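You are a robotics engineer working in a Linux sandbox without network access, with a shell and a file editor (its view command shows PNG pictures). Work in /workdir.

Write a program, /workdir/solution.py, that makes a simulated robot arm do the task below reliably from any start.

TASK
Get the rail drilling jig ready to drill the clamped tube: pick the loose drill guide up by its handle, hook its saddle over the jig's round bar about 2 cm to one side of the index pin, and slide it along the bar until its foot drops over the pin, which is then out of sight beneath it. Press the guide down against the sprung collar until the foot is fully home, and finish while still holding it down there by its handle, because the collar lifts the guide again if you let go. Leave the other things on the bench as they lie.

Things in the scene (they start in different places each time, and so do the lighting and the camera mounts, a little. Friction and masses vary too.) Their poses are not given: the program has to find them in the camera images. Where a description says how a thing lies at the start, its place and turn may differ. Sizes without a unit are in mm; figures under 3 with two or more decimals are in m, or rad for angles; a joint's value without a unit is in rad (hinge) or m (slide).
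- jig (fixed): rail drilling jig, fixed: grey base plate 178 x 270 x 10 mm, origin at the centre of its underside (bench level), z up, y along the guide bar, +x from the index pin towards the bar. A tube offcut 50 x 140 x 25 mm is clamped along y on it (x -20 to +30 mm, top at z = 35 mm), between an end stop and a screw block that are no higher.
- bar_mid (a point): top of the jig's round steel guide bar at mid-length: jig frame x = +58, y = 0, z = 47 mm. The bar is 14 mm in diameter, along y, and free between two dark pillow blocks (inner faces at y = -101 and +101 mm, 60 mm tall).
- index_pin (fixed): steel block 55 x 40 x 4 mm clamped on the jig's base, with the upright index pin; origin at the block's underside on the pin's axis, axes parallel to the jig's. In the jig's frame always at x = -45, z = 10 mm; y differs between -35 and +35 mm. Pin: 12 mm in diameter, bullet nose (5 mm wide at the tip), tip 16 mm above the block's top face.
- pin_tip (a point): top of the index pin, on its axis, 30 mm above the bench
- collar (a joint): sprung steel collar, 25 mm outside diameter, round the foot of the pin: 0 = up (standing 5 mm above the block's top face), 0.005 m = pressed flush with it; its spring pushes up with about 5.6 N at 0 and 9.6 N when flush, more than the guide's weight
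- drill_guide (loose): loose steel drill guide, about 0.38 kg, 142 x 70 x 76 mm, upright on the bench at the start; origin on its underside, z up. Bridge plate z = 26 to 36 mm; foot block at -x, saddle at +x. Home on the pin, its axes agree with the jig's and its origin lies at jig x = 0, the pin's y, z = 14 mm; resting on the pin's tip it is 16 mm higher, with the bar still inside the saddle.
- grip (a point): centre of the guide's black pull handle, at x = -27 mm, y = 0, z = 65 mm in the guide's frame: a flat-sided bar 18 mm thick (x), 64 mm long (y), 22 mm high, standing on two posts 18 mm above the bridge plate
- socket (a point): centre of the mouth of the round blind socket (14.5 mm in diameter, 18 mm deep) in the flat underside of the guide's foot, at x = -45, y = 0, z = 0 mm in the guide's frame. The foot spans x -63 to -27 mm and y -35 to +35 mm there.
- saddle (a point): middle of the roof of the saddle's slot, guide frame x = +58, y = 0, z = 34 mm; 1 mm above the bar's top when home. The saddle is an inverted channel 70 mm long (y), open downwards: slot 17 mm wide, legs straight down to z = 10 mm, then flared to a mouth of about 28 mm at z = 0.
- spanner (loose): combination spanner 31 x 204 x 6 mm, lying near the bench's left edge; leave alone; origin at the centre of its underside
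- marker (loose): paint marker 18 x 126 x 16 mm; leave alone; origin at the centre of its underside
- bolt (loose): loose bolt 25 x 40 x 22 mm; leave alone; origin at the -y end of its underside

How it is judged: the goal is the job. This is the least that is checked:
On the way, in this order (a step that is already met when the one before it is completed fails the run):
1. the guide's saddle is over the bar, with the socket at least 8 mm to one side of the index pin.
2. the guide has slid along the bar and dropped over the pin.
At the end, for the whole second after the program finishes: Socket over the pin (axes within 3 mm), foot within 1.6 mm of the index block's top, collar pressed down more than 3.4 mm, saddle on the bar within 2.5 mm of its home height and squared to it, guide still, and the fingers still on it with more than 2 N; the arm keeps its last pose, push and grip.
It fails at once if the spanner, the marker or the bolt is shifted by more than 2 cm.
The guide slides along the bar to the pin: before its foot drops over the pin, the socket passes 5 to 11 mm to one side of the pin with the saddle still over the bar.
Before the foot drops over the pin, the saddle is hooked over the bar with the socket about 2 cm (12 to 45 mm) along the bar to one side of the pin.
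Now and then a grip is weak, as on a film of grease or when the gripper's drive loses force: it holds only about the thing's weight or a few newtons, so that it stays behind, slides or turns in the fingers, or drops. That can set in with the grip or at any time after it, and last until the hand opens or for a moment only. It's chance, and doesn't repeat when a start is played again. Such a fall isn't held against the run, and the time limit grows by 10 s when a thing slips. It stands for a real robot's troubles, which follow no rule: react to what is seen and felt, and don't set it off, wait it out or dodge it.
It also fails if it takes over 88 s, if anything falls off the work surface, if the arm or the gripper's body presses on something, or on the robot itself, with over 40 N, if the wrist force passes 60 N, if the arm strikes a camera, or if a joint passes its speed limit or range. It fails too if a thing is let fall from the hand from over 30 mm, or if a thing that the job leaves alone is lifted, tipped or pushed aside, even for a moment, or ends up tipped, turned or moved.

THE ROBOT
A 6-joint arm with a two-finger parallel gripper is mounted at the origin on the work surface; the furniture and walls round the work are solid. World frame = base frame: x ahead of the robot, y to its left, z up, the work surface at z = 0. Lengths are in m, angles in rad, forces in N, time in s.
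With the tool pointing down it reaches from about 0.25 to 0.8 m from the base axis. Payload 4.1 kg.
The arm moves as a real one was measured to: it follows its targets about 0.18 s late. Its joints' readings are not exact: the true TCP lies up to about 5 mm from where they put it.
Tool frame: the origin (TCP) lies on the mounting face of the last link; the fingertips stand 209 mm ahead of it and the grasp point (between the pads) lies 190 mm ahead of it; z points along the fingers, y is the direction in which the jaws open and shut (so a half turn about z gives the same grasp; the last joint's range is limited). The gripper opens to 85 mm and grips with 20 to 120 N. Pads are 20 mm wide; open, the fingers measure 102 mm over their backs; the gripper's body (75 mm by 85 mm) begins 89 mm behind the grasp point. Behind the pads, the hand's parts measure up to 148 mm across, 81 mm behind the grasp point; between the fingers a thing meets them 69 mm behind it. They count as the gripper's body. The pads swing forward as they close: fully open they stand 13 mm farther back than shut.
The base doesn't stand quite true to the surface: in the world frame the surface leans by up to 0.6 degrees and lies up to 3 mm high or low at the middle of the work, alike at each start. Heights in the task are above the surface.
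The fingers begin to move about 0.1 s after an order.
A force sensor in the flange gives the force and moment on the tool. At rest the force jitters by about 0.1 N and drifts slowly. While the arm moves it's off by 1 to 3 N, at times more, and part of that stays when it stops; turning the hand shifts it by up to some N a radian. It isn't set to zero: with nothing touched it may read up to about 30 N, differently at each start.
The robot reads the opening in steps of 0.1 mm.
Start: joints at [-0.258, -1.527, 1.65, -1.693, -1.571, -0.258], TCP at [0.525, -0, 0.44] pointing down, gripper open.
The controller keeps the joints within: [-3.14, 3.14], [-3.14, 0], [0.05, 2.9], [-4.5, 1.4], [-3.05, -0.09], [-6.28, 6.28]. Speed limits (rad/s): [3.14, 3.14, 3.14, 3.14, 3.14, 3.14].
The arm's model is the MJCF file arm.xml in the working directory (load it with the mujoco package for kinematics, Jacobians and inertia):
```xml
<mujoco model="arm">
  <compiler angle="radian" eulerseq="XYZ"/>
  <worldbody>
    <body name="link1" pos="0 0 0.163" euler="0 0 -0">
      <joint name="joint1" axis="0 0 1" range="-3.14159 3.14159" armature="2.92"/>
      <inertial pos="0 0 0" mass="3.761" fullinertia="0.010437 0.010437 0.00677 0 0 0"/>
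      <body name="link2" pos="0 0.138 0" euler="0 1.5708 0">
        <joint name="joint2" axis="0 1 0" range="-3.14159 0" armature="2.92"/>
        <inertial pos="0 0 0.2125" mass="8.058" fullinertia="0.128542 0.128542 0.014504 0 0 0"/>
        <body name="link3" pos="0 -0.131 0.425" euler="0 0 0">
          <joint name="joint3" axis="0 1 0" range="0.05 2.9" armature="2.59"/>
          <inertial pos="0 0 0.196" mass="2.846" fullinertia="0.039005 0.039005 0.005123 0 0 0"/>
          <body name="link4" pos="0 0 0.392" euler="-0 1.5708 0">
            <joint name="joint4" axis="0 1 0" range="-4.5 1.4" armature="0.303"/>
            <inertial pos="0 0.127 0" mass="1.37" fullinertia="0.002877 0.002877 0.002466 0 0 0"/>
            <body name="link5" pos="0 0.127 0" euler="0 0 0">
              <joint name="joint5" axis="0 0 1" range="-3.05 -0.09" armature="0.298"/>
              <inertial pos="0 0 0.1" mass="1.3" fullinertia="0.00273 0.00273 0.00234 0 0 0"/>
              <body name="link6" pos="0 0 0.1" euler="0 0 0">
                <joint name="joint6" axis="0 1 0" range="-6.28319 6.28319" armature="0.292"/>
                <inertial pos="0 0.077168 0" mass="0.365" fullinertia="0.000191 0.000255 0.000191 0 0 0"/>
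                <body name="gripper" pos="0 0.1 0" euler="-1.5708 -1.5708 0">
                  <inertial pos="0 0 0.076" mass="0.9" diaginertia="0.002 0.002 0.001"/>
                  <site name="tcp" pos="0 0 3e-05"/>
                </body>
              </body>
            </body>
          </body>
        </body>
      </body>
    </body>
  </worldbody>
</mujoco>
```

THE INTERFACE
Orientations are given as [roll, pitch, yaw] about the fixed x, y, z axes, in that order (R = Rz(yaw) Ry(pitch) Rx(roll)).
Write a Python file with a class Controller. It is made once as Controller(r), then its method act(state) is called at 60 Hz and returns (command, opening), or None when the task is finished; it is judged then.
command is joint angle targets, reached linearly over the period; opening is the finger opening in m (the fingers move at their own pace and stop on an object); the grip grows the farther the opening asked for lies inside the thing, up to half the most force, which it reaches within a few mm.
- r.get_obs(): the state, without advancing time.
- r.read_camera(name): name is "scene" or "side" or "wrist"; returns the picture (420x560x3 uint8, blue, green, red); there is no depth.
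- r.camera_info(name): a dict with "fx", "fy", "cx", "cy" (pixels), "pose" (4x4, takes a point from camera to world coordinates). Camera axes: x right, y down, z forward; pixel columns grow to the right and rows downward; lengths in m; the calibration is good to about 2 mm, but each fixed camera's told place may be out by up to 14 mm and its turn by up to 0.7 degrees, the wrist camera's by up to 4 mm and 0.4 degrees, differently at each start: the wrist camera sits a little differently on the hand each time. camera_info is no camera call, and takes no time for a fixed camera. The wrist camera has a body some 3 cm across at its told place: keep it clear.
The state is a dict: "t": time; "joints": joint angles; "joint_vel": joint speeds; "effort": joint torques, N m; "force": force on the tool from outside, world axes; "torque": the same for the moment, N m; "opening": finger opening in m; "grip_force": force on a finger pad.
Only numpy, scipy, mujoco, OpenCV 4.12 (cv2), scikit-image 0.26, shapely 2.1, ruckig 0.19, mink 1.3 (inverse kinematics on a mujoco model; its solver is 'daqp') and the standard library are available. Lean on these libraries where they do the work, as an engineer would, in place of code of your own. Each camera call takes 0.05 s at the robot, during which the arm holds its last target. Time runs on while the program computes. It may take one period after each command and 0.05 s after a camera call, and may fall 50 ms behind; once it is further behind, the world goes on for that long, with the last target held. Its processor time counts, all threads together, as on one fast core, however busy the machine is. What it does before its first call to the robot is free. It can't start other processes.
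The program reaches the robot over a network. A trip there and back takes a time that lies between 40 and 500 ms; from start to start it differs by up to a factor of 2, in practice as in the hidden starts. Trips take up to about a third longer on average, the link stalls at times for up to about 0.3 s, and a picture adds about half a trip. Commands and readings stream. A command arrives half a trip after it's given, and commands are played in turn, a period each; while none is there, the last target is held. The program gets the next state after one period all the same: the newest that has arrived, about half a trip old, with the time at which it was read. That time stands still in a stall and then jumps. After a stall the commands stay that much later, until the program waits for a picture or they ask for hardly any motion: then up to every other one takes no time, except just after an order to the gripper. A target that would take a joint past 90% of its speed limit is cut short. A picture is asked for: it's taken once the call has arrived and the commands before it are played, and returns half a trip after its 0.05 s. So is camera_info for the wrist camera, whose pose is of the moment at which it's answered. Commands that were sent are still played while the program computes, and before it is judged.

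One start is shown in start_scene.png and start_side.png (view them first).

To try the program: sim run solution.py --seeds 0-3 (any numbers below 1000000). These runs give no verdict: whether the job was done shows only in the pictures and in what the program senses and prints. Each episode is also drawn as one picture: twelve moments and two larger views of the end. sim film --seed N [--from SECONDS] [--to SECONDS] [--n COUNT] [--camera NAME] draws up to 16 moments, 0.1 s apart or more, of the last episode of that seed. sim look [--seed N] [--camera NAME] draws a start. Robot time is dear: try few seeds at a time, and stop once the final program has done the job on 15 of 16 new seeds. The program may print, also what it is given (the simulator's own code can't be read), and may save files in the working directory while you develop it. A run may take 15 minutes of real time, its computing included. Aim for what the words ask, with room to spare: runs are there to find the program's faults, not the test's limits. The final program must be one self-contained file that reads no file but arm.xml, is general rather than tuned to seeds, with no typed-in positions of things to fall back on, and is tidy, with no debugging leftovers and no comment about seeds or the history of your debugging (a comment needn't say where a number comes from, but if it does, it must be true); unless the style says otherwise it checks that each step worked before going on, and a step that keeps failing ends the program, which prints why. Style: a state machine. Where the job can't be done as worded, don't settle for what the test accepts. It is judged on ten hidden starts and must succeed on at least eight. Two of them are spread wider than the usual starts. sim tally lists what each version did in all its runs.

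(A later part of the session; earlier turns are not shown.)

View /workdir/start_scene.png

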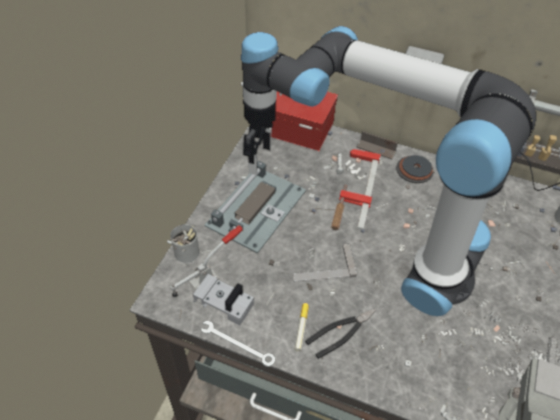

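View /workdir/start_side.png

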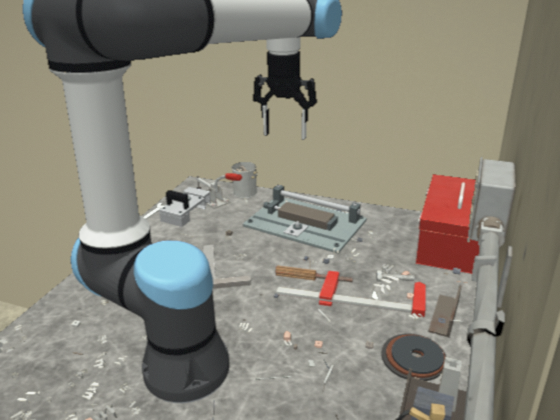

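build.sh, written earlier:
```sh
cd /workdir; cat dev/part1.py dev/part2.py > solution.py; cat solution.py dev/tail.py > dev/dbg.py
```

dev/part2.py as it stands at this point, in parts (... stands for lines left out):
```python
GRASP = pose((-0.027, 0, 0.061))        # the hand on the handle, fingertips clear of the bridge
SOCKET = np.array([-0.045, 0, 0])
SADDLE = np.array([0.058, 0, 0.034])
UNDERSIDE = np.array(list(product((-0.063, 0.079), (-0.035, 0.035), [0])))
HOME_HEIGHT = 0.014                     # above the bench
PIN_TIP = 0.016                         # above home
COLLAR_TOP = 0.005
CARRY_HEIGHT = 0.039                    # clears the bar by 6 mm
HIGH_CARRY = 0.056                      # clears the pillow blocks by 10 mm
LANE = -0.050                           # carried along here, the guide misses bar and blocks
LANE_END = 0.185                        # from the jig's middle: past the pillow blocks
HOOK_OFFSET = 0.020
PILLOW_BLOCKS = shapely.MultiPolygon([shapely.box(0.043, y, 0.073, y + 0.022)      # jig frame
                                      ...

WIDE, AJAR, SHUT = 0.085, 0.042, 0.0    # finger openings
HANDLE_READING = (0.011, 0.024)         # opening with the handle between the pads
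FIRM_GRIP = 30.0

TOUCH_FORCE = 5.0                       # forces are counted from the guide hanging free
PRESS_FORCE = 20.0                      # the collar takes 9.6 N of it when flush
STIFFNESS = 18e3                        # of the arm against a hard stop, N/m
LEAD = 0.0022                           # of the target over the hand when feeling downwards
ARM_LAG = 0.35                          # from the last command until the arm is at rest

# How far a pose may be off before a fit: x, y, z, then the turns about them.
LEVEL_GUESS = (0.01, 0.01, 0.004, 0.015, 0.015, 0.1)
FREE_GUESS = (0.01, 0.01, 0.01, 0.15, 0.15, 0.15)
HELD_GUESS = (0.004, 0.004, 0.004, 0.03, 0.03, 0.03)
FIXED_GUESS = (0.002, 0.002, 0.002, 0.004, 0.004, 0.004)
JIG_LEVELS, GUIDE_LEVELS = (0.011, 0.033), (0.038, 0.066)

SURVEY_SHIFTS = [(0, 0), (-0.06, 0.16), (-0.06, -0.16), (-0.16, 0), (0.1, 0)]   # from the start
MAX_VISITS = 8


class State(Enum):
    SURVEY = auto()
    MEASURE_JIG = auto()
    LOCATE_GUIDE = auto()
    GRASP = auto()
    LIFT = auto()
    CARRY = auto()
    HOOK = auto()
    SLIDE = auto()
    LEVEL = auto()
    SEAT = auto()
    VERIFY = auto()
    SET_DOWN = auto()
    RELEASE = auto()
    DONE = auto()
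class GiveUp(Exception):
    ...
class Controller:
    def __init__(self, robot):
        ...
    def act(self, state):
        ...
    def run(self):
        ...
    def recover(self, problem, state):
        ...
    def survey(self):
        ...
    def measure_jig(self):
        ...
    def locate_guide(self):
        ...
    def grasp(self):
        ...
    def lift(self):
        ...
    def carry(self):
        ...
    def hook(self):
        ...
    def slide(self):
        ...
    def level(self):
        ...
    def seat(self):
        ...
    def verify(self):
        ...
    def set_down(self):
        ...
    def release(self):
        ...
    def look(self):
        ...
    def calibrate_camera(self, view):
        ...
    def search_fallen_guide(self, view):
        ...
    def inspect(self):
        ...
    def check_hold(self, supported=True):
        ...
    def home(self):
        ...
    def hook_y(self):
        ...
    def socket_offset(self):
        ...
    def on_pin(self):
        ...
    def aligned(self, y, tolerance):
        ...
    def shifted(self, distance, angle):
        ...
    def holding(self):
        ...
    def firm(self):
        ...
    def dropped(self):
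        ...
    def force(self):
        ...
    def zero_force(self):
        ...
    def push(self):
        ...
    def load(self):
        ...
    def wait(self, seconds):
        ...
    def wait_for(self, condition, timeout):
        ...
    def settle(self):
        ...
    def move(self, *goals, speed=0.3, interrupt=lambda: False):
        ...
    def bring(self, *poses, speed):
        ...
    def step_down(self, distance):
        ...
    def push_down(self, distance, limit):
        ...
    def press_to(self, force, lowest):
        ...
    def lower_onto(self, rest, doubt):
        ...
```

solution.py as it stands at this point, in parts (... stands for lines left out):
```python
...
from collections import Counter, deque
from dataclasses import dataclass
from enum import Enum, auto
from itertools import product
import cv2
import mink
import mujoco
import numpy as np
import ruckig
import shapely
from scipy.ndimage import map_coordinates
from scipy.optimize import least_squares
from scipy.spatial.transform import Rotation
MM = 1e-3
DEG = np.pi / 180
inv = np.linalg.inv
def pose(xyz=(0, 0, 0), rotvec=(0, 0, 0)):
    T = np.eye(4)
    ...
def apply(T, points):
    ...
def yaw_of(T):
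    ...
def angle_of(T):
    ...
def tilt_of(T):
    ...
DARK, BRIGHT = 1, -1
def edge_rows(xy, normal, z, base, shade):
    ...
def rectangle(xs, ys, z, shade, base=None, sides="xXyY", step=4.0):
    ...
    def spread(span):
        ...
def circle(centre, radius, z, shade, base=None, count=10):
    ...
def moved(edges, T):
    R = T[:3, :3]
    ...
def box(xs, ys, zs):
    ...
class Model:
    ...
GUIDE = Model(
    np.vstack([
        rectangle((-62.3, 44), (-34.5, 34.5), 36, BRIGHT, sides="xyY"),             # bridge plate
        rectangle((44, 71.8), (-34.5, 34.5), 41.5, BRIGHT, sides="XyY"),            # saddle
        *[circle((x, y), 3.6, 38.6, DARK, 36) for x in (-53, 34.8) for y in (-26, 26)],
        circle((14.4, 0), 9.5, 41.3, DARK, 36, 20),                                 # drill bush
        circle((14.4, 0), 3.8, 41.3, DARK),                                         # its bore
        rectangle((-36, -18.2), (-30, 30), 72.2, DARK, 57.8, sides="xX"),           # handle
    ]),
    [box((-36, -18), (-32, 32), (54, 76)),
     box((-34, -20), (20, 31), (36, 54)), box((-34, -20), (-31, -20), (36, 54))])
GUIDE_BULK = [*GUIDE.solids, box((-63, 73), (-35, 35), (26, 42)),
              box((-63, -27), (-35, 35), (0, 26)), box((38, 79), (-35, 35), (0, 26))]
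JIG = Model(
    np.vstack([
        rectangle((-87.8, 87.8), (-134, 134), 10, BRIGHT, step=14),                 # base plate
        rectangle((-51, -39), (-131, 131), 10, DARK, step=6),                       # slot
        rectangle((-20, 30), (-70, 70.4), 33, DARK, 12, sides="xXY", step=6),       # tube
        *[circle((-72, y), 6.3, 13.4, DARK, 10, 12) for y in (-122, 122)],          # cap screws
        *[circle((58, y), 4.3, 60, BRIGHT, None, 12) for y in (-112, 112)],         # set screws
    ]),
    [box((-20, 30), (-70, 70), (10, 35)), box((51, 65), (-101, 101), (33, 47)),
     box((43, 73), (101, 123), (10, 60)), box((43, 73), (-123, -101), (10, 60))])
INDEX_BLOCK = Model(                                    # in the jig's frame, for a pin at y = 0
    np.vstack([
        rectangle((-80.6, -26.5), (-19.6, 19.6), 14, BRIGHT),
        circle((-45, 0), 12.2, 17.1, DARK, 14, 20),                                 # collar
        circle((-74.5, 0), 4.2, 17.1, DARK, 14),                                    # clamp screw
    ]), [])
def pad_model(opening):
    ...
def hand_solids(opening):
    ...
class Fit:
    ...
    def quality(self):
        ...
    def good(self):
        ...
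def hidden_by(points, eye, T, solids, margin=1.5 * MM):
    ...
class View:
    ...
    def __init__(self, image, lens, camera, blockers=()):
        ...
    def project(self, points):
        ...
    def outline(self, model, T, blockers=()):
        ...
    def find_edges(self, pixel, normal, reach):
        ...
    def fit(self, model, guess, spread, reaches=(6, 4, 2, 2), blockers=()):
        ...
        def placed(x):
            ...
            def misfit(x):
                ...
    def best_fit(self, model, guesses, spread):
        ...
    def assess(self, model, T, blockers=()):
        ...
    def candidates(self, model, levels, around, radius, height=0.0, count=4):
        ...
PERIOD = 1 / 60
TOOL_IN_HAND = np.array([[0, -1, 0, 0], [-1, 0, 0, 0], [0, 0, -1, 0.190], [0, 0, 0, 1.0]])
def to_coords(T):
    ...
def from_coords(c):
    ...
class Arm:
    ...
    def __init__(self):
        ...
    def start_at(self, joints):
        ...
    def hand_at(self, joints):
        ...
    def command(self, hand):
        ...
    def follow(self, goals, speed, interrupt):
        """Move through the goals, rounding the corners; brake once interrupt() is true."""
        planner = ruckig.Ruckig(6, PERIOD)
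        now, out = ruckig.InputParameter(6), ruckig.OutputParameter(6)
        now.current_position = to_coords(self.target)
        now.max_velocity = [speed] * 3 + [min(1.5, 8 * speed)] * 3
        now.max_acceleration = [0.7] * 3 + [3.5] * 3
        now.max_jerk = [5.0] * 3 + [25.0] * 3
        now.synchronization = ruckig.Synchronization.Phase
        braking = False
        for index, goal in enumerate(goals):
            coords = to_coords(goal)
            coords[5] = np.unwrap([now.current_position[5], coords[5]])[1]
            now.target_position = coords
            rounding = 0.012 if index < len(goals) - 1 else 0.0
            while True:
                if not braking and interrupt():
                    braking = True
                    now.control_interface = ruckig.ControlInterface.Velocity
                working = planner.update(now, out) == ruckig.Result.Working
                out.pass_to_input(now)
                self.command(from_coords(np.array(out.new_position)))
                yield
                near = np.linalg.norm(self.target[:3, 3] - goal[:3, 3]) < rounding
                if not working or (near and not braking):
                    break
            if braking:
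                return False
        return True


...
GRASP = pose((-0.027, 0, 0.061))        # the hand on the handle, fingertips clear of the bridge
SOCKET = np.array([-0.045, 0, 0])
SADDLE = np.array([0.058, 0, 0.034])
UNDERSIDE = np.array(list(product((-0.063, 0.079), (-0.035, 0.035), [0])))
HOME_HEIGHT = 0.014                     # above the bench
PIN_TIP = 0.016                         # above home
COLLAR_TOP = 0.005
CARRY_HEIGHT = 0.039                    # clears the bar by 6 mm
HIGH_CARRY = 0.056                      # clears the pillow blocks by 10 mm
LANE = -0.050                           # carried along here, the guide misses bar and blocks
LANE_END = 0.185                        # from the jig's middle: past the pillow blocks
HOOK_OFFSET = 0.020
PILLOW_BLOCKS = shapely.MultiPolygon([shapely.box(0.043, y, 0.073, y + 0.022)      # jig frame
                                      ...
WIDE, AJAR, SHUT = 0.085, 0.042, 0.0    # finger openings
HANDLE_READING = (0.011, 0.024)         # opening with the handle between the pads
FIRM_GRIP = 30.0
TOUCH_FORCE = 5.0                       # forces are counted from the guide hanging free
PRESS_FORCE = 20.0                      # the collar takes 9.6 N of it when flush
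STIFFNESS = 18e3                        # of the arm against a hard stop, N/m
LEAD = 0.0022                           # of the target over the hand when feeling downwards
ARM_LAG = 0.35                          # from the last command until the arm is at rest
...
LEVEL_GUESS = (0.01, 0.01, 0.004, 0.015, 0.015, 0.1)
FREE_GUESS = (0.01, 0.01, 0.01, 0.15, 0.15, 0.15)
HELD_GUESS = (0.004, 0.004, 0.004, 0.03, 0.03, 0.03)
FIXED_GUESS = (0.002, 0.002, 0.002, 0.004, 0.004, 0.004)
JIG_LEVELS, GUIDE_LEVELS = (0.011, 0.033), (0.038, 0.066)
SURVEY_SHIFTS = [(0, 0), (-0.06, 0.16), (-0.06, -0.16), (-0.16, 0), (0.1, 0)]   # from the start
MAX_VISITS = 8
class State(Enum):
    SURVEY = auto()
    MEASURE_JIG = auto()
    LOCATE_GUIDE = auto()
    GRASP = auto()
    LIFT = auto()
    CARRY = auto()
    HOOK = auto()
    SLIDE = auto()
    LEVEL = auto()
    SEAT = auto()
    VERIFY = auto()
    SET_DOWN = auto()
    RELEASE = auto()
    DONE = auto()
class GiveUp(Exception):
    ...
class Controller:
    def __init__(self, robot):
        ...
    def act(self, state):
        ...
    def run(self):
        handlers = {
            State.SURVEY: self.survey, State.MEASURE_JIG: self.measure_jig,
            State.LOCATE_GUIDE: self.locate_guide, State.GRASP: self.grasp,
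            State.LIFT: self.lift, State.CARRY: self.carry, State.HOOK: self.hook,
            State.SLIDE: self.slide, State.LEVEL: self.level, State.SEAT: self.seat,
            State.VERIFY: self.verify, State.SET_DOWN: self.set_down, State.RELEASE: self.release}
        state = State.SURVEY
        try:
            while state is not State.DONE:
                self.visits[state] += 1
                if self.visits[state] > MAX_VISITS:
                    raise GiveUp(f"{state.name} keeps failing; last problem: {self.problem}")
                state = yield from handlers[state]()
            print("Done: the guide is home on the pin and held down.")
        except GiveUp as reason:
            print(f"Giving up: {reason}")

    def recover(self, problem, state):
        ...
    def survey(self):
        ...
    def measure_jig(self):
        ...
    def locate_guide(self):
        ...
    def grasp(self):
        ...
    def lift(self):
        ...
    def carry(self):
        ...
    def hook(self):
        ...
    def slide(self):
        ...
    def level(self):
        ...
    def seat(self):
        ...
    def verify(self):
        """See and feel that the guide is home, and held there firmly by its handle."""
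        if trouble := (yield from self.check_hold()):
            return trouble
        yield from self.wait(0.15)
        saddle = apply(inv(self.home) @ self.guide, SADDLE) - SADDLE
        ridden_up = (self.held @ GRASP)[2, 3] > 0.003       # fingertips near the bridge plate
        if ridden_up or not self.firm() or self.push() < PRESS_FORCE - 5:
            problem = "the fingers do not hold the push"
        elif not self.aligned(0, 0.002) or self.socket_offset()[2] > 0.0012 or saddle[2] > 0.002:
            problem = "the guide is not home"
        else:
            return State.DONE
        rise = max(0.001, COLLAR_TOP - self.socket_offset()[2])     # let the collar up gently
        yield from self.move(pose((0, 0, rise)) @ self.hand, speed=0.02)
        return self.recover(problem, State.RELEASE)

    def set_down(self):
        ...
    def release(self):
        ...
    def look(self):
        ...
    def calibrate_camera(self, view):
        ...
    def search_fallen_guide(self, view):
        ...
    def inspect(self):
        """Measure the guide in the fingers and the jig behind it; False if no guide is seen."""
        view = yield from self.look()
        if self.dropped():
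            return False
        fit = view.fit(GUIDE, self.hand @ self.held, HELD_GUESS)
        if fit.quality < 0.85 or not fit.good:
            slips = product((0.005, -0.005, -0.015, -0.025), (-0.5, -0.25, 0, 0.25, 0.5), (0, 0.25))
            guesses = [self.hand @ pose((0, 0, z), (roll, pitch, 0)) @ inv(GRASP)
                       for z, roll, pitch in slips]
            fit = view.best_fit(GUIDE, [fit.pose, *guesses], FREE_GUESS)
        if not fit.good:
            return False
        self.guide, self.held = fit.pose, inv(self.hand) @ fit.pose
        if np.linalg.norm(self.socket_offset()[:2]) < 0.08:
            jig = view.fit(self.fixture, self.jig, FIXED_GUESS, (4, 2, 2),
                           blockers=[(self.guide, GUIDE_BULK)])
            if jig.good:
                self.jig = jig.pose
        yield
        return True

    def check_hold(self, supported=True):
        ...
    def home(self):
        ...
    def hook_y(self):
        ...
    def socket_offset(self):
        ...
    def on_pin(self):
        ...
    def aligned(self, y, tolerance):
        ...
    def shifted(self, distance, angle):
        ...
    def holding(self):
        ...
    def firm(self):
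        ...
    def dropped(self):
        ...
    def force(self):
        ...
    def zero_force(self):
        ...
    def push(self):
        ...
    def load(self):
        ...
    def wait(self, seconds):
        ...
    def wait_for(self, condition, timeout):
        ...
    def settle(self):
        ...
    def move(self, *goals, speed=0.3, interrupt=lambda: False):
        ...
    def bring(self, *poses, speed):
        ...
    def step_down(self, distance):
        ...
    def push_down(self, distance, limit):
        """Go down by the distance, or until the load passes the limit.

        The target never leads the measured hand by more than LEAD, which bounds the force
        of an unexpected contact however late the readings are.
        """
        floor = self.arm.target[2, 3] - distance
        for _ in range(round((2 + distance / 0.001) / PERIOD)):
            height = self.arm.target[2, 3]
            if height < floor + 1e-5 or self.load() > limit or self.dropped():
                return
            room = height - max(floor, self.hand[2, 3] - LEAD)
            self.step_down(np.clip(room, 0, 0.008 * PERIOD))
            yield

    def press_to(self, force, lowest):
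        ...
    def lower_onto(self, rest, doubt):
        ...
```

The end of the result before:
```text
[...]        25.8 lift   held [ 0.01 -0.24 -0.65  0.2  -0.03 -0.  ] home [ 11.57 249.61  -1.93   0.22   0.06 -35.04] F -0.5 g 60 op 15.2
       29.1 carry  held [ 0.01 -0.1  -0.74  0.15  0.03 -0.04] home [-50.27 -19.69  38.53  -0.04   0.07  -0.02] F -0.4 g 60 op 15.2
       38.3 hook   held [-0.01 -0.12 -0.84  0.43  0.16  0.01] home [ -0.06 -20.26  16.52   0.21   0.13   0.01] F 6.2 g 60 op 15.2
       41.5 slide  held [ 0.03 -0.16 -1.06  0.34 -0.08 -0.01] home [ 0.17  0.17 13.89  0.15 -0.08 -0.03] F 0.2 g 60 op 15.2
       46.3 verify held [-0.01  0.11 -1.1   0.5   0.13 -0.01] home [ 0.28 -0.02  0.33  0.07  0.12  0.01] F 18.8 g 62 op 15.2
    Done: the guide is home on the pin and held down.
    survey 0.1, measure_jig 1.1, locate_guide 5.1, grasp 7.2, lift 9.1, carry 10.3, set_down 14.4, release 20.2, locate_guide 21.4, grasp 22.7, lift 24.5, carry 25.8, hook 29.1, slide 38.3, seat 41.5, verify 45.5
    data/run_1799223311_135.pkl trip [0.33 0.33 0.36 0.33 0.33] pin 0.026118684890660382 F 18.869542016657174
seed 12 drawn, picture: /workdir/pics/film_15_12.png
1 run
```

```bash
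cd /workdir; python - <<'E'
s=open('dev/part2.py').read()
def rep(a,b):
    global s
    assert a in s,a
    s=s.replace(a,b)
rep('''        yield
        return True
''','''        yield from self.wait(0.1)               # for force readings of the arm at rest
        return True
''')
rep('''        yield from self.wait(0.15)
        saddle =''','''        saddle =''')
rep("self.socket_offset()[2] > 0.0012 or saddle","self.socket_offset()[2] > 0.0014 or saddle")
rep('''        for _ in range(round((2 + distance / 0.001) / PERIOD)):
            height = self.arm.target[2, 3]
            if height < floor + 1e-5 or self.load() > limit or self.dropped():
                return
            room = height - max(floor, self.hand[2, 3] - LEAD)
            self.step_down(np.clip(room, 0, 0.008 * PERIOD))
            yield
''','''        blocked = 0.0
        for _ in range(round((2 + distance / 0.001) / PERIOD)):
            height = self.arm.target[2, 3]
            blocked = blocked + PERIOD if self.load() > limit else 0.0
            if height < floor + 1e-5 or blocked > 0.25 or self.dropped():
                return
            if not blocked:
                room = height - max(floor, self.hand[2, 3] - LEAD)
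                self.step_down(np.clip(room, 0, 0.008 * PERIOD))
            yield
''')
rep("or until the load passes the limit.","or until the load stays above the limit.")
rep('''            print("Done: the guide is home on the pin and held down.")
''','''            x, y, z = self.socket_offset() / MM
            print(f"Done: socket {np.hypot(x, y):.1f} mm from the pin's axis, foot {z:+.1f} mm "
                  f"from home, held down with {self.push():.0f} N.")
''')
open('dev/part2.py','w').write(s)
E
sh dev/build.sh; awk 'length>100' solution.py; cat solution.py
```

```text
"""Hook the drill guide over the jig's bar, slide it onto the index pin and press it home.

The wrist camera finds the jig, the pin and the guide by fitting edge models to its
pictures, and measures how the guide sits in the fingers. The force sensor tells when the
foot touches the pin, drops over it and is home. Controller is a state machine: each state
is a generator that yields once per control period and returns the next state.
"""
from collections import Counter, deque
from dataclasses import dataclass
from enum import Enum, auto
from itertools import product

import cv2
import mink
import mujoco
import numpy as np
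import ruckig
import shapely
from scipy.ndimage import map_coordinates
from scipy.optimize import least_squares
from scipy.spatial.transform import Rotation

MM = 1e-3
DEG = np.pi / 180
inv = np.linalg.inv


# ------------------------------------------------------------------ rigid poses

def pose(xyz=(0, 0, 0), rotvec=(0, 0, 0)):
    T = np.eye(4)
    T[:3, :3] = Rotation.from_rotvec(rotvec).as_matrix()
    T[:3, 3] = xyz
    return T


def apply(T, points):
    return np.asarray(points) @ T[:3, :3].T + T[:3, 3]


def yaw_of(T):
    return np.arctan2(T[1, 0], T[0, 0])


def angle_of(T):
    return Rotation.from_matrix(T[:3, :3]).magnitude()


def tilt_of(T):
    return np.arccos(np.clip(T[2, 2], -1, 1))


# ------------------------------------------------------------------ edge models
# An edge model has one row per edge point: the point on the rim of a wall, the point
# at the wall's base (which is the outline when the wall faces the camera), the outward
# normal, the tangent, and the sign of the brightness step in the outward direction.
# Sizes here are in mm, from the task's description or measured in wrist pictures.

DARK, BRIGHT = 1, -1


def edge_rows(xy, normal, z, base, shade):
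    xy = np.asarray(xy, float) * MM
    normal = np.broadcast_to(normal, xy.shape)
    one = np.ones(len(xy))
    base = z if base is None else base
    return np.c_[xy, z * MM * one, xy, base * MM * one, normal, 0 * one,
                 -normal[:, 1], normal[:, 0], 0 * one, shade * one]


def rectangle(xs, ys, z, shade, base=None, sides="xXyY", step=4.0):
    """Outline of a level rectangle; `sides` picks the low (x, y) and high (X, Y) ones."""
    def spread(span):
        return np.linspace(span[0] + 2, span[1] - 2, max(2, int((span[1] - span[0]) / step)))
    lines = {"x": ([(xs[0], y) for y in spread(ys)], (-1, 0)),
             "X": ([(xs[1], y) for y in spread(ys)], (1, 0)),
             "y": ([(x, ys[0]) for x in spread(xs)], (0, -1)),
             "Y": ([(x, ys[1]) for x in spread(xs)], (0, 1))}
    return np.vstack([edge_rows(*lines[side], z, base, shade) for side in sides])


def circle(centre, radius, z, shade, base=None, count=10):
    turn = np.linspace(0, 2 * np.pi, count, endpoint=False)
    normal = np.c_[np.cos(turn), np.sin(turn)]
    return edge_rows(np.add(centre, radius * normal), normal, z, base, shade)


def moved(edges, T):
    R = T[:3, :3]
    return np.c_[apply(T, edges[:, 0:3]), apply(T, edges[:, 3:6]),
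                 edges[:, 6:9] @ R.T, edges[:, 9:12] @ R.T, edges[:, 12]]


def box(xs, ys, zs):
    return np.array([xs, ys, zs], float).T * MM


@dataclass
class Model:
    edges: np.ndarray
    solids: list          # boxes that can hide edges


GUIDE = Model(
    np.vstack([
        rectangle((-62.3, 44), (-34.5, 34.5), 36, BRIGHT, sides="xyY"),             # bridge plate
        rectangle((44, 71.8), (-34.5, 34.5), 41.5, BRIGHT, sides="XyY"),            # saddle
        *[circle((x, y), 3.6, 38.6, DARK, 36) for x in (-53, 34.8) for y in (-26, 26)],
        circle((14.4, 0), 9.5, 41.3, DARK, 36, 20),                                 # drill bush
        circle((14.4, 0), 3.8, 41.3, DARK),                                         # its bore
        rectangle((-36, -18.2), (-30, 30), 72.2, DARK, 57.8, sides="xX"),           # handle
    ]),
    [box((-36, -18), (-32, 32), (54, 76)),
     box((-34, -20), (20, 31), (36, 54)), box((-34, -20), (-31, -20), (36, 54))])
GUIDE_BULK = [*GUIDE.solids, box((-63, 73), (-35, 35), (26, 42)),
              box((-63, -27), (-35, 35), (0, 26)), box((38, 79), (-35, 35), (0, 26))]

JIG = Model(
    np.vstack([
        rectangle((-87.8, 87.8), (-134, 134), 10, BRIGHT, step=14),                 # base plate
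        rectangle((-51, -39), (-131, 131), 10, DARK, step=6),                       # slot
        rectangle((-20, 30), (-70, 70.4), 33, DARK, 12, sides="xXY", step=6),       # tube
        *[circle((-72, y), 6.3, 13.4, DARK, 10, 12) for y in (-122, 122)],          # cap screws
        *[circle((58, y), 4.3, 60, BRIGHT, None, 12) for y in (-112, 112)],         # set screws
    ]),
    [box((-20, 30), (-70, 70), (10, 35)), box((51, 65), (-101, 101), (33, 47)),
     box((43, 73), (101, 123), (10, 60)), box((43, 73), (-123, -101), (10, 60))])

INDEX_BLOCK = Model(                                    # in the jig's frame, for a pin at y = 0
    np.vstack([
        rectangle((-80.6, -26.5), (-19.6, 19.6), 14, BRIGHT),
        circle((-45, 0), 12.2, 17.1, DARK, 14, 20),                                 # collar
        circle((-74.5, 0), 4.2, 17.1, DARK, 14),                                    # clamp screw
    ]), [])


def pad_model(opening):
    """The outline of the black faces of the wide-open pads, in the tool frame."""
    rows = []
    for side in (-1, 1):
        face = rectangle((-10, 10), (140, 194.3), 0, DARK, sides="xY", step=2)
        rows.append(moved(face, pose((0, side * opening / 2, 0), (90 * DEG, 0, 0))))
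    return Model(np.vstack(rows), [])


def hand_solids(opening):
    """Boxes round the gripper, in the tool frame."""
    gap = opening / 2 / MM
    tip = 209 - 13 * (opening / 0.085) ** 2
    solids = [box((-38, 38), (-45, 45), (0, 103))]
    for side in (-1, 1):
        solids += [box((-11, 11), sorted((side * gap, side * (gap + 9))), (tip - 66, tip)),
                   box((-13, 13), sorted((side * gap, side * (gap + 19))), (100, tip - 46)),
                   box((-18, 18), sorted((side * gap, side * (gap + 34))), (80, tip - 78))]
    return solids


# ------------------------------------------------------------------ vision

@dataclass
class Fit:
    pose: np.ndarray
    matched: int          # edge points found where the pose puts them
    visible: int

    @property
    def quality(self):
        return self.matched / max(self.visible, 1)

    @property
    def good(self):
        return self.matched >= 50 and self.quality >= 0.7


def hidden_by(points, eye, T, solids, margin=1.5 * MM):
    """Which points have one of the boxes (at pose T) between them and the eye."""
    hidden = np.zeros(len(points), bool)
    points, eye = apply(inv(T), points), apply(inv(T), eye)
    ray = points - eye + 1e-12
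    for low, high in solids:
        a, b = (low - margin - eye) / ray, (high + margin - eye) / ray
        enter, leave = np.minimum(a, b).max(1), np.maximum(a, b).min(1)
        hidden |= (enter < leave) & (leave > 0) & (leave < 1)
    return hidden


class View:
    """One wrist picture with its camera pose, and the pose fits made in it."""

    def __init__(self, image, lens, camera, blockers=()):
        self.image = image
        self.focal = np.array([lens["fx"], lens["fy"]])
        self.centre = np.array([lens["cx"], lens["cy"]])
        self.camera = camera
        self.blockers = list(blockers)          # (pose, boxes) in front of the scene
        self.gray = cv2.GaussianBlur(image.astype(np.float32).mean(2), (0, 0), 0.6)
        hsv = cv2.cvtColor(cv2.blur(image, (3, 3)), cv2.COLOR_BGR2HSV)
        vivid = cv2.inRange(hsv, (0, 140, 60), (180, 255, 255))
        self.vivid = cv2.dilate(vivid, np.ones((5, 5), np.uint8)) > 0   # no part of the job is

    def project(self, points):
        p = apply(inv(self.camera), points)
        return p[..., :2] / np.maximum(p[..., 2:], 1e-3) * self.focal + self.centre

    def outline(self, model, T, blockers=()):
        """The model's visible edge points (model frame), their pixels and pixel normals."""
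        edges, eye = model.edges, self.camera[:3, 3]
        facing = ((apply(inv(T), eye) - edges[:, :3]) * edges[:, 6:9]).sum(1) > 0
        points = np.where(facing[:, None], edges[:, 3:6], edges[:, :3])
        world = apply(T, points)
        pixel = self.project(world)
        along = self.project(apply(T, points + MM * edges[:, 9:12])) - pixel
        outward = self.project(apply(T, points + MM * edges[:, 6:9])) - pixel
        normal = along[:, ::-1] * (1, -1) / (np.linalg.norm(along, axis=1, keepdims=True) + 1e-9)
        normal *= (np.sign((normal * outward).sum(1)) * edges[:, 12])[:, None]   # dark to bright
        size = np.array(self.gray.shape[::-1])
        seen = ((pixel > 4) & (pixel < size - 5)).all(1)
        col, row = np.clip(pixel, 0, size - 1).round().astype(int).T
        seen &= ~self.vivid[row, col]
        for frame, solids in [(T, model.solids), *self.blockers, *blockers]:
            seen &= ~hidden_by(world, eye, frame, solids)
        return points[seen], pixel[seen], normal[seen]

    def find_edges(self, pixel, normal, reach):
        """Offset along each normal to the best brightness step, and whether there is one."""
        steps = np.arange(-reach - 1, reach + 1.01, 0.5)
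        tangent = normal[:, ::-1] * (1, -1)
        grid = (pixel[:, None, None] + steps[:, None, None] * normal[:, None, None]
                + np.array([-0.8, 0, 0.8])[:, None] * tangent[:, None, None])
        profile = map_coordinates(self.gray, [grid[..., 1], grid[..., 0]],
                                  order=1, mode="nearest").mean(2)
        slope, steps = profile[:, 2:] - profile[:, :-2], steps[1:-1]
        before, mid, after = slope[:, :-2], slope[:, 1:-1], slope[:, 2:]
        peak = (mid >= before) & (mid > after) & (mid > 4)
        merit = peak * np.sqrt(np.abs(mid)) * np.exp(-0.5 * (steps[1:-1] / reach) ** 2)
        pick = np.arange(len(pixel)), merit.argmax(1)
        bend = np.minimum(before[pick] - 2 * mid[pick] + after[pick], -1e-6)
        offset = steps[1:-1][pick[1]] + 0.25 * (before[pick] - after[pick]) / bend
        return offset, peak[pick]

    def fit(self, model, guess, spread, reaches=(6, 4, 2, 2), blockers=()):
        """Pose that lays the model's edges on the picture's.

        `spread` is how far the guess may be off: x, y, z, then turns, in its own frame.
        """
        spread = np.asarray(spread, float)

        def placed(x):
            return guess @ pose(x[:3] * spread[:3], x[3:] * spread[3:])

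        x = np.zeros(6)
        for reach in reaches:
            points, pixel, normal = self.outline(model, placed(x), blockers)
            offset, found = self.find_edges(pixel, normal, reach)
            if found.sum() < 12:
                return Fit(guess, 0, len(points))
            points, normal = points[found], normal[found]
            target = pixel[found] + offset[found, None] * normal
            scale = reach / 4

            def misfit(x):
                gap = ((self.project(apply(placed(x), points)) - target) * normal).sum(1) / scale
                return np.r_[scale * np.sign(gap) * np.sqrt(np.log1p(gap ** 2)), x]

            x = least_squares(misfit, x, method="lm", max_nfev=40, xtol=1e-3, ftol=1e-3).x
        return self.assess(model, placed(x), blockers)

    def best_fit(self, model, guesses, spread):
        """The best of the fits from several rough guesses."""
        fits = [self.fit(model, guess, spread, (10, 6, 4, 2)) for guess in guesses]
        best = max(fits, key=lambda fit: fit.matched * fit.quality)
        return self.fit(model, best.pose, spread, (3, 2, 2))

    def assess(self, model, T, blockers=()):
        _, pixel, normal = self.outline(model, T, blockers)
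        offset, found = self.find_edges(pixel, normal, 2)
        return Fit(T, int((found & (np.abs(offset) < 0.8)).sum()), len(pixel))

    def candidates(self, model, levels, around, radius, height=0.0, count=4):
        """Likely level poses of the model near a point, at any yaw, the best first.

        The picture is mapped onto a plane at each of the model's `levels` of height, and
        its edge directions there are correlated with the model's.
        """
        extent = np.linalg.norm(model.edges[:, :2], axis=1).max()
        cell = max(2.5 * MM, extent / 48)
        half = int(extent / cell) + 2
        span = int(radius / cell) + half
        axis = np.arange(-span, span + 1) * cell
        x, y = np.meshgrid(around[0] + axis, around[1] + axis)
        fields = []
        for level in levels:
            plane = np.dstack([x, y, np.full_like(x, height + level)])
            pixel = self.project(plane).astype(np.float32)
            flat = cv2.remap(self.gray, pixel, None, cv2.INTER_LINEAR, borderValue=np.nan)
            slope = np.nan_to_num(np.dstack(np.gradient(flat)[::-1]))
            slope /= np.linalg.norm(slope, axis=2, keepdims=True) + 10
            fields.append(cv2.GaussianBlur(slope, (0, 0), 0.9))
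        field = np.dstack(fields).astype(np.float32)
        layer = np.abs(model.edges[:, 2:3] - levels).argmin(1)
        peaks = []
        for yaw in np.arange(-np.pi, np.pi, 3.5 / half):
            edges = moved(model.edges, pose(rotvec=(0, 0, yaw)))
            col, row = (edges[:, :2] / cell).round().astype(int).T + half
            template = np.zeros((2 * half + 1, 2 * half + 1, len(levels), 2), np.float32)
            np.add.at(template, (row, col, layer), edges[:, 6:8] * edges[:, 12:])
            score = cv2.matchTemplate(field, template.reshape(*template.shape[:2], -1),
                                      cv2.TM_CCORR)
            _, best, _, (col, row) = cv2.minMaxLoc(score)
            place = x[row + half, col + half], y[row + half, col + half], height
            peaks.append((best, pose(place, (0, 0, yaw))))
        peaks.sort(key=lambda peak: -peak[0])
        return [T for _, T in peaks[:count]]


# ------------------------------------------------------------------ the arm
# The hand frame sits at the grasp point, z up the fingers, x across the jaws and the
# camera towards -y: it is parallel to the guide's frame when the guide is held.

PERIOD = 1 / 60
TOOL_IN_HAND = np.array([[0, -1, 0, 0], [-1, 0, 0, 0], [0, 0, -1, 0.190], [0, 0, 0, 1.0]])


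def to_coords(T):
    return np.r_[T[:3, 3], Rotation.from_matrix(T[:3, :3]).as_euler("xyz")]


def from_coords(c):
    return pose(c[:3], Rotation.from_euler("xyz", c[3:]).as_rotvec())


class Arm:
    """Kinematics of the hand frame, and the commanded pose with its joint targets."""

    def __init__(self):
        model = mujoco.MjModel.from_xml_path("arm.xml")
        self.commanded = mink.Configuration(model)
        self.measured = mink.Configuration(model)
        self.task = mink.FrameTask("tcp", "site", position_cost=1.0, orientation_cost=1.0)
        self.limits = [mink.ConfigurationLimit(model)]
        self.target = None

    def start_at(self, joints):
< truncated lines 344-571 >
...Up("the guide has tipped over, and its handle cannot be reached")
            if np.linalg.norm(change[:3, 3]) < 0.025 and angle_of(change) < 12 * DEG:
                if self.bench_spot is None:
                    self.bench_spot = self.guide
                return State.GRASP
        return self.recover("the views of the guide disagree", State.LOCATE_GUIDE)

    def grasp(self):
        """Come down along the guide's own axis and close on the handle."""
        self.opening = AJAR
        goal = self.guide @ GRASP
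        above = (inv(goal) @ self.arm.target)[2, 3]
        yield from self.move(goal @ pose((0, 0, 0.6 * above)), goal, speed=0.12)
        yield from self.wait(0.2)
        self.opening = SHUT
        yield from self.wait_for(lambda: self.firm() or self.dropped(), 1.8)
        self.held = inv(GRASP)
        if not self.firm():
            return self.recover("no firm grip on the handle", State.RELEASE)
        return State.LEVEL if self.hooked and self.on_pin() else State.LIFT

    def lift(self):
        """Raise the guide a little and see that it has come along."""
        rest = self.arm.target @ self.held
        yield from self.move(self.arm.target @ pose((0, 0, 0.012)), speed=0.05)
        seen = yield from self.inspect()
        if self.dropped():
            return self.recover("the guide stayed behind", State.RELEASE)
        if not (seen and self.firm()) or self.shifted(0.005, 6 * DEG):
            yield from self.lower_onto(rest, doubt=0.003 if seen else 0.012)
            return self.recover("the guide slipped on lifting", State.RELEASE)
        return State.CARRY

    def carry(self):
        """Bring the guide low round the pillow block, to wait beside the bar."""
        self.hooked = False
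        now = inv(self.home) @ self.arm.target @ self.held
        entry = np.clip(now[1, 3] + self.pin_y, -LANE_END, LANE_END) - self.pin_y
        corners = [apply(pose((0, self.pin_y, 0)) @ T, UNDERSIDE)[:, :2]
                   for T in (now, pose((LANE, entry, 0)))]
        swept = shapely.MultiPoint(np.vstack(corners)).convex_hull
        height = HIGH_CARRY if swept.distance(PILLOW_BLOCKS) < 0.007 else CARRY_HEIGHT
        rise = max(0, height - apply(now, UNDERSIDE)[:, 2].min())
        yield from self.bring(self.home @ now @ pose((0, 0, rise)),
                              self.home @ pose((LANE, entry, height)),
                              self.home @ pose((LANE, self.hook_y, CARRY_HEIGHT)), speed=0.2)
        return (yield from self.check_hold(supported=False)) or State.HOOK

    def hook(self):
        """Lower the saddle over the bar beside the pin, until the foot rests on the pin's tip."""
        self.zero_force()
        yield from self.bring(self.home @ pose((0, self.hook_y, CARRY_HEIGHT)), speed=0.1)
        yield from self.push_down(CARRY_HEIGHT - PIN_TIP + 0.0002, TOUCH_FORCE + 2)
        touched = yield from self.press_to(TOUCH_FORCE, lowest=PIN_TIP - 0.0012)
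        if trouble := (yield from self.check_hold(supported=touched)):
            return trouble
        if not self.aligned(self.hook_y, 0.004) or abs(self.socket_offset()[2] - PIN_TIP) > 0.002:
            return self.recover("the guide does not rest squarely on the pin's tip", State.CARRY)
        self.hooked = True
        return State.SLIDE

    def slide(self):
        """Slide along the bar on the pin's tip, until the foot drops over it."""
        socket = apply(inv(self.home) @ self.arm.target @ self.held, SOCKET) - SOCKET
        along = self.home[:3, :3] @ (-socket[0], -socket[1], 0)
        yield from self.move(pose(along) @ self.arm.target, speed=0.01,
                             interrupt=lambda: self.dropped() or self.load() > 25)
        yield from self.push_down(0.002, TOUCH_FORCE + 7)
        if trouble := (yield from self.check_hold()):
            return trouble
        if self.on_pin() and self.push() < TOUCH_FORCE:
            return State.SEAT
        if self.on_pin():
            return self.recover("the foot binds on the pin", State.RELEASE)
        if np.linalg.norm(self.socket_offset()[:2]) > 0.002 and self.push() < 3 * TOUCH_FORCE:
            return self.recover("the foot is not over the pin yet", State.SLIDE)
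        return self.recover("the foot has not dropped over the pin", State.CARRY)

    def level(self):
        """Hold a guide that was gripped afresh on the pin level, just clear of the collar."""
        yield from self.bring(self.home @ pose((0, 0, COLLAR_TOP + 0.002)), speed=0.02)
        if trouble := (yield from self.check_hold()):
            return trouble
        if self.socket_offset()[2] < COLLAR_TOP + 0.0005 and self.shifted(0.0015, 3 * DEG):
            return self.recover("the guide stayed on the collar", State.RELEASE)
        self.zero_force()
        return State.SEAT

    def seat(self):
        """Follow the foot down the pin, and press it home against the collar."""
        height = self.socket_offset()[2]
        yield from self.bring(self.home @ pose((0, 0, height)), speed=0.01)
        yield from self.push_down(height + 0.0008, PRESS_FORCE - 5)
        yield from self.press_to(PRESS_FORCE, lowest=-0.0012)
        return State.VERIFY

    def verify(self):
        """See and feel that the guide is home, and held there firmly by its handle."""
        if trouble := (yield from self.check_hold()):
            return trouble
        saddle = apply(inv(self.home) @ self.guide, SADDLE) - SADDLE
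        ridden_up = (self.held @ GRASP)[2, 3] > 0.003       # fingertips near the bridge plate
        if ridden_up or not self.firm() or self.push() < PRESS_FORCE - 5:
            problem = "the fingers do not hold the push"
        elif not self.aligned(0, 0.002) or self.socket_offset()[2] > 0.0014 or saddle[2] > 0.002:
            problem = "the guide is not home"
        else:
            return State.DONE
        rise = max(0.001, COLLAR_TOP - self.socket_offset()[2])     # let the collar up gently
        yield from self.move(pose((0, 0, rise)) @ self.hand, speed=0.02)
        return self.recover(problem, State.RELEASE)

    def set_down(self):
        """Take a badly held guide back to where it stood, to grip it afresh."""
        now = self.arm.target @ self.held
        height = HOME_HEIGHT + HIGH_CARRY
        rise = max(0, height - apply(inv(self.jig) @ now, UNDERSIDE)[:, 2].min())
        yield from self.bring(pose((0, 0, rise)) @ now, pose((0, 0, height)) @ self.bench_spot,
                              speed=0.2)
        if not self.dropped():
            seen = yield from self.inspect()
            yield from self.lower_onto(self.bench_spot, doubt=0.005 if seen else 0.03)
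        return State.RELEASE

    def release(self):
        """Open the hand and back away from wherever the guide now lies."""
        fell = self.dropped()
        self.held = None
        self.opening = AJAR
        yield from self.wait(0.5)
        yield from self.move(self.arm.target @ pose((0, 0, 0.05)), speed=0.15)
        if fell:
            x, y, z = self.guide[:3, 3]
            self.guide = pose((x, y, min(z, 0.03)), (0, 0, yaw_of(self.guide)))
        return State.LOCATE_GUIDE

    # -------------------------------------------------------------- seeing

    def look(self):
        """Let the arm come to rest, then take a wrist picture."""
        yield from self.wait(ARM_LAG)
        image = self.robot.read_camera("wrist")
        asked, self.reading = self.reading["t"], self.robot.get_obs()
        self.trips.append((self.reading["t"] - asked) / 1.5)    # a picture takes 1.5 trips
        self.hand = self.arm.hand_at(self.reading["joints"])
        gripper = self.hand @ TOOL_IN_HAND, hand_solids(self.reading["opening"])
        return View(image, self.lens, self.hand @ self.mount, [gripper])

    def calibrate_camera(self, view):
        """Correct the camera's place on the hand by where it sees the open pads."""
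        unmasked = View(view.image, self.lens, view.camera)
        pads = unmasked.fit(pad_model(self.reading["opening"]), self.hand @ TOOL_IN_HAND,
                            (0.003,) * 3 + (0.004,) * 3, (10, 6, 3, 2))
        if pads.good:
            self.mount = TOOL_IN_HAND @ inv(pads.pose) @ view.camera
            view.camera = self.hand @ self.mount

    def search_fallen_guide(self, view):
        """Find a guide that may have moved, and may lie tilted on the jig."""
        level = [T for height in (0.0, 0.025) for T in
                 view.candidates(GUIDE, GUIDE_LEVELS, self.guide[:3, 3], 0.13, height, count=2)]
        top = pose((0, 0, GUIDE_LEVELS[0]))
        tilts = [(0, 0), (0.3, 0), (-0.3, 0), (0, 0.3), (0, -0.3)]
        guesses = [T @ top @ pose(rotvec=(*tilt, 0)) @ inv(top) for T in level for tilt in tilts]
        return view.best_fit(GUIDE, [self.guide, *guesses], FREE_GUESS)

    def inspect(self):
        """Measure the guide in the fingers and the jig behind it; False if no guide is seen."""
        view = yield from self.look()
        if self.dropped():
            return False
        fit = view.fit(GUIDE, self.hand @ self.held, HELD_GUESS)
        if fit.quality < 0.85 or not fit.good:
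            slips = product((0.005, -0.005, -0.015, -0.025), (-0.5, -0.25, 0, 0.25, 0.5), (0, 0.25))
            guesses = [self.hand @ pose((0, 0, z), (roll, pitch, 0)) @ inv(GRASP)
                       for z, roll, pitch in slips]
            fit = view.best_fit(GUIDE, [fit.pose, *guesses], FREE_GUESS)
        if not fit.good:
            return False
        self.guide, self.held = fit.pose, inv(self.hand) @ fit.pose
        if np.linalg.norm(self.socket_offset()[:2]) < 0.08:
            jig = view.fit(self.fixture, self.jig, FIXED_GUESS, (4, 2, 2),
                           blockers=[(self.guide, GUIDE_BULK)])
            if jig.good:
                self.jig = jig.pose
        yield from self.wait(0.1)               # for force readings of the arm at rest
        return True

    def check_hold(self, supported=True):
        """Inspect the guide; the state to recover in if it cannot be worked with as it is held."""
        seen = not self.dropped() and (yield from self.inspect())
        if self.dropped():
            return self.recover("the guide dropped out of the fingers", State.RELEASE)
        if seen and not self.shifted(0.012, 10 * DEG):
            return None
        state = State.RELEASE if supported else State.SET_DOWN
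        return self.recover("the guide has slid or turned in the fingers", state)

    @property
    def home(self):
        return self.jig @ pose((0, self.pin_y, HOME_HEIGHT))

    @property
    def hook_y(self):
        """Where to hook on: beside the pin, towards the middle of the bar."""
        return -np.copysign(HOOK_OFFSET, self.pin_y)

    def socket_offset(self):
        return apply(inv(self.home) @ self.guide, SOCKET) - SOCKET

    def on_pin(self):
        offset = self.socket_offset()
        return np.linalg.norm(offset[:2]) < 0.004 and offset[2] < PIN_TIP - 0.0005

    def aligned(self, y, tolerance):
        """Is the guide square to the bar, with its saddle over it and its socket at y?"""
        guide = inv(self.home) @ self.guide
        return (np.linalg.norm(self.socket_offset()[:2] - (0, y)) < tolerance
                and abs(apply(guide, SADDLE)[0] - SADDLE[0]) < tolerance
                and abs(yaw_of(guide)) < 2 * DEG and tilt_of(guide) < 4 * DEG)

    def shifted(self, distance, angle):
        """Has the handle moved this far from where it was gripped?"""
        change = self.held @ GRASP
        return np.linalg.norm(change[:3, 3]) > distance or angle_of(change) > angle

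    # -------------------------------------------------------------- feeling

    def holding(self):
        return HANDLE_READING[0] < self.reading["opening"] < HANDLE_READING[1]

    def firm(self):
        return self.holding() and self.reading["grip_force"] > FIRM_GRIP

    def dropped(self):
        return self.reading["opening"] < HANDLE_READING[0]

    def force(self):
        return np.mean(self.forces, axis=0)

    def zero_force(self):
        self.force_zero = self.force()

    def push(self):
        return (self.force() - self.force_zero)[2]

    def load(self):
        return np.linalg.norm(self.force() - self.force_zero)

    # -------------------------------------------------------------- moving

    def wait(self, seconds):
        for _ in range(round(seconds / PERIOD)):
            yield

    def wait_for(self, condition, timeout):
        for _ in range(round(timeout / PERIOD)):
            if condition():
                return
            yield

    def settle(self):
        """Wait until the readings show the result of the last command."""
        yield from self.wait(np.median(self.trips) + ARM_LAG)

    def move(self, *goals, speed=0.3, interrupt=lambda: False):
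        yield from self.arm.follow(goals, speed, interrupt)

    def bring(self, *poses, speed):
        """Move the held guide through these world poses, stopping if it is lost."""
        yield from self.move(*[T @ inv(self.held) for T in poses],
                             speed=speed, interrupt=self.dropped)

    def step_down(self, distance):
        self.arm.command(pose(-distance * self.jig[:3, 2]) @ self.arm.target)

    def push_down(self, distance, limit):
        """Go down by the distance, or until the load stays above the limit.

        The target never leads the measured hand by more than LEAD, which bounds the force
        of an unexpected contact however late the readings are.
        """
        floor = self.arm.target[2, 3] - distance
        blocked = 0.0
        for _ in range(round((2 + distance / 0.001) / PERIOD)):
            height = self.arm.target[2, 3]
            blocked = blocked + PERIOD if self.load() > limit else 0.0
            if height < floor + 1e-5 or blocked > 0.25 or self.dropped():
                return
            if not blocked:
                room = height - max(floor, self.hand[2, 3] - LEAD)
                self.step_down(np.clip(room, 0, 0.008 * PERIOD))
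            yield

    def press_to(self, force, lowest):
        """Step down or up until the push is near the force.

        False if the hand goes so far that the foot would be below the height `lowest`.
        """
        for _ in range(8):
            yield from self.settle()
            error = force - self.push()
            if abs(error) < 1 + 0.1 * force:
                return True
            if self.socket_offset()[2] < lowest or self.dropped():
                break
            step = error / STIFFNESS if self.push() > 2 else 0.0005
            self.step_down(np.clip(step, -0.001, 0.0007))
        return False

    def lower_onto(self, rest, doubt):
        """Stand the held guide at the pose, feeling for the last of the way."""
        yield from self.bring(pose((0, 0, doubt)) @ rest, speed=0.08)
        yield from self.settle()
        self.zero_force()
        yield from self.push_down(doubt + 0.001, TOUCH_FORCE)
```

```bash
cd /workdir; python - <<'E'
s=open('dev/part2.py').read()
def rep(a,b):
    global s
    assert a in s,a
    s=s.replace(a,b)
rep('''        yield from self.bring(self.home @ now @ pose((0, 0, rise)),
                              self.home @ pose((LANE, entry, height)),
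''','''        yield from self.bring(self.home @ now @ pose((0, 0, rise)), speed=0.2)
        yield from self.bring(self.home @ pose((LANE, entry, height)),
''')
rep('''        yield from self.bring(pose((0, 0, rise)) @ now, pose((0, 0, height)) @ self.bench_spot,
                              speed=0.2)
''','''        yield from self.bring(pose((0, 0, rise)) @ now, speed=0.2)
        yield from self.bring(pose((0, 0, height)) @ self.bench_spot, speed=0.2)
''')
rep("MAX_VISITS = 8","MAX_VISITS = 6                          # to any one state, before giving up")
rep("# of the arm against a hard stop, N/m","# of the arm against a hard stop, roughly, in N/m")
rep('''            slips = product((0.005, -0.005, -0.015, -0.025), (-0.5, -0.25, 0, 0.25, 0.5), (0, 0.25))
''','''            slides, rolls = (0.005, -0.005, -0.015, -0.025), (-0.5, -0.25, 0, 0.25, 0.5)
''')
rep("for z, roll, pitch in slips]","for z, roll, pitch in product(slides, rolls, (0, 0.25))]")
open('dev/part2.py','w').write(s)
s=open('dev/part1.py').read()
rep('''        hsv = cv2''','''        # Neither jig nor guide is brightly coloured, so such pixels are things in the way.
        hsv = cv2''')
rep("> 0   # no part of the job is","> 0")
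rep('''            def misfit(x):
''','''            def misfit(x):      # Cauchy loss on the edges, plain squares on the guess
''')
open('dev/part1.py','w').write(s)
E
sh dev/build.sh; cat > dev/fuzz.py <<'E'
import sys,time; sys.path.insert(0,'.')
from solution import *
rng=np.random.default_rng(1); a=Arm(); a.start_at([-0.258,-1.527,1.65,-1.693,-1.571,-0.258]); bad=0; vmax=0; emax=0; n=0; t=time.process_time()
for k in range(900):
    goals=[]
    for _ in range(rng.integers(1,3)):
        if rng.random()<.3: goals.append(pose(rng.uniform([.33,-.25,.06],[.68,.35,.2]),(0,0,rng.uniform(-1.1,1.1)))@pose(rotvec=rng.normal(0,.1,3)))
        else: sc=10.**rng.uniform(-12,-2); goals.append(a.target@pose(rng.normal(0,sc,3)*rng.integers(0,2,3),rng.normal(0,sc,3)*rng.integers(0,2,3)))
    far=max(np.linalg.norm(g[:3,3]-a.target[:3,3]) for g in goals)>.05
    stop=rng.integers(0,80) if rng.random()<.3 else 1e9; c=[0]
    def it(): c[0]+=1; return c[0]>stop
    q=a.commanded.q.copy()
    try:
        for _ in a.follow(goals,rng.choice([.2,.3] if far else [.01,.05,.2]),it):
            vmax=max(vmax,abs(a.commanded.q-q).max()*60); q=a.commanded.q.copy(); n+=1
        emax=max(emax,abs(a.hand_at(q)-a.target).max())
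    except Exception as e: bad+=1; print(k,str(e)[:150])
print(bad,vmax,emax,(time.process_time()-t)/n*1e3,'ms/tick')
E
python dev/fuzz.py
```

```text
0 2.4346192588955606 1.8848310412433733e-10 0.17657475098870729 ms/tick
```

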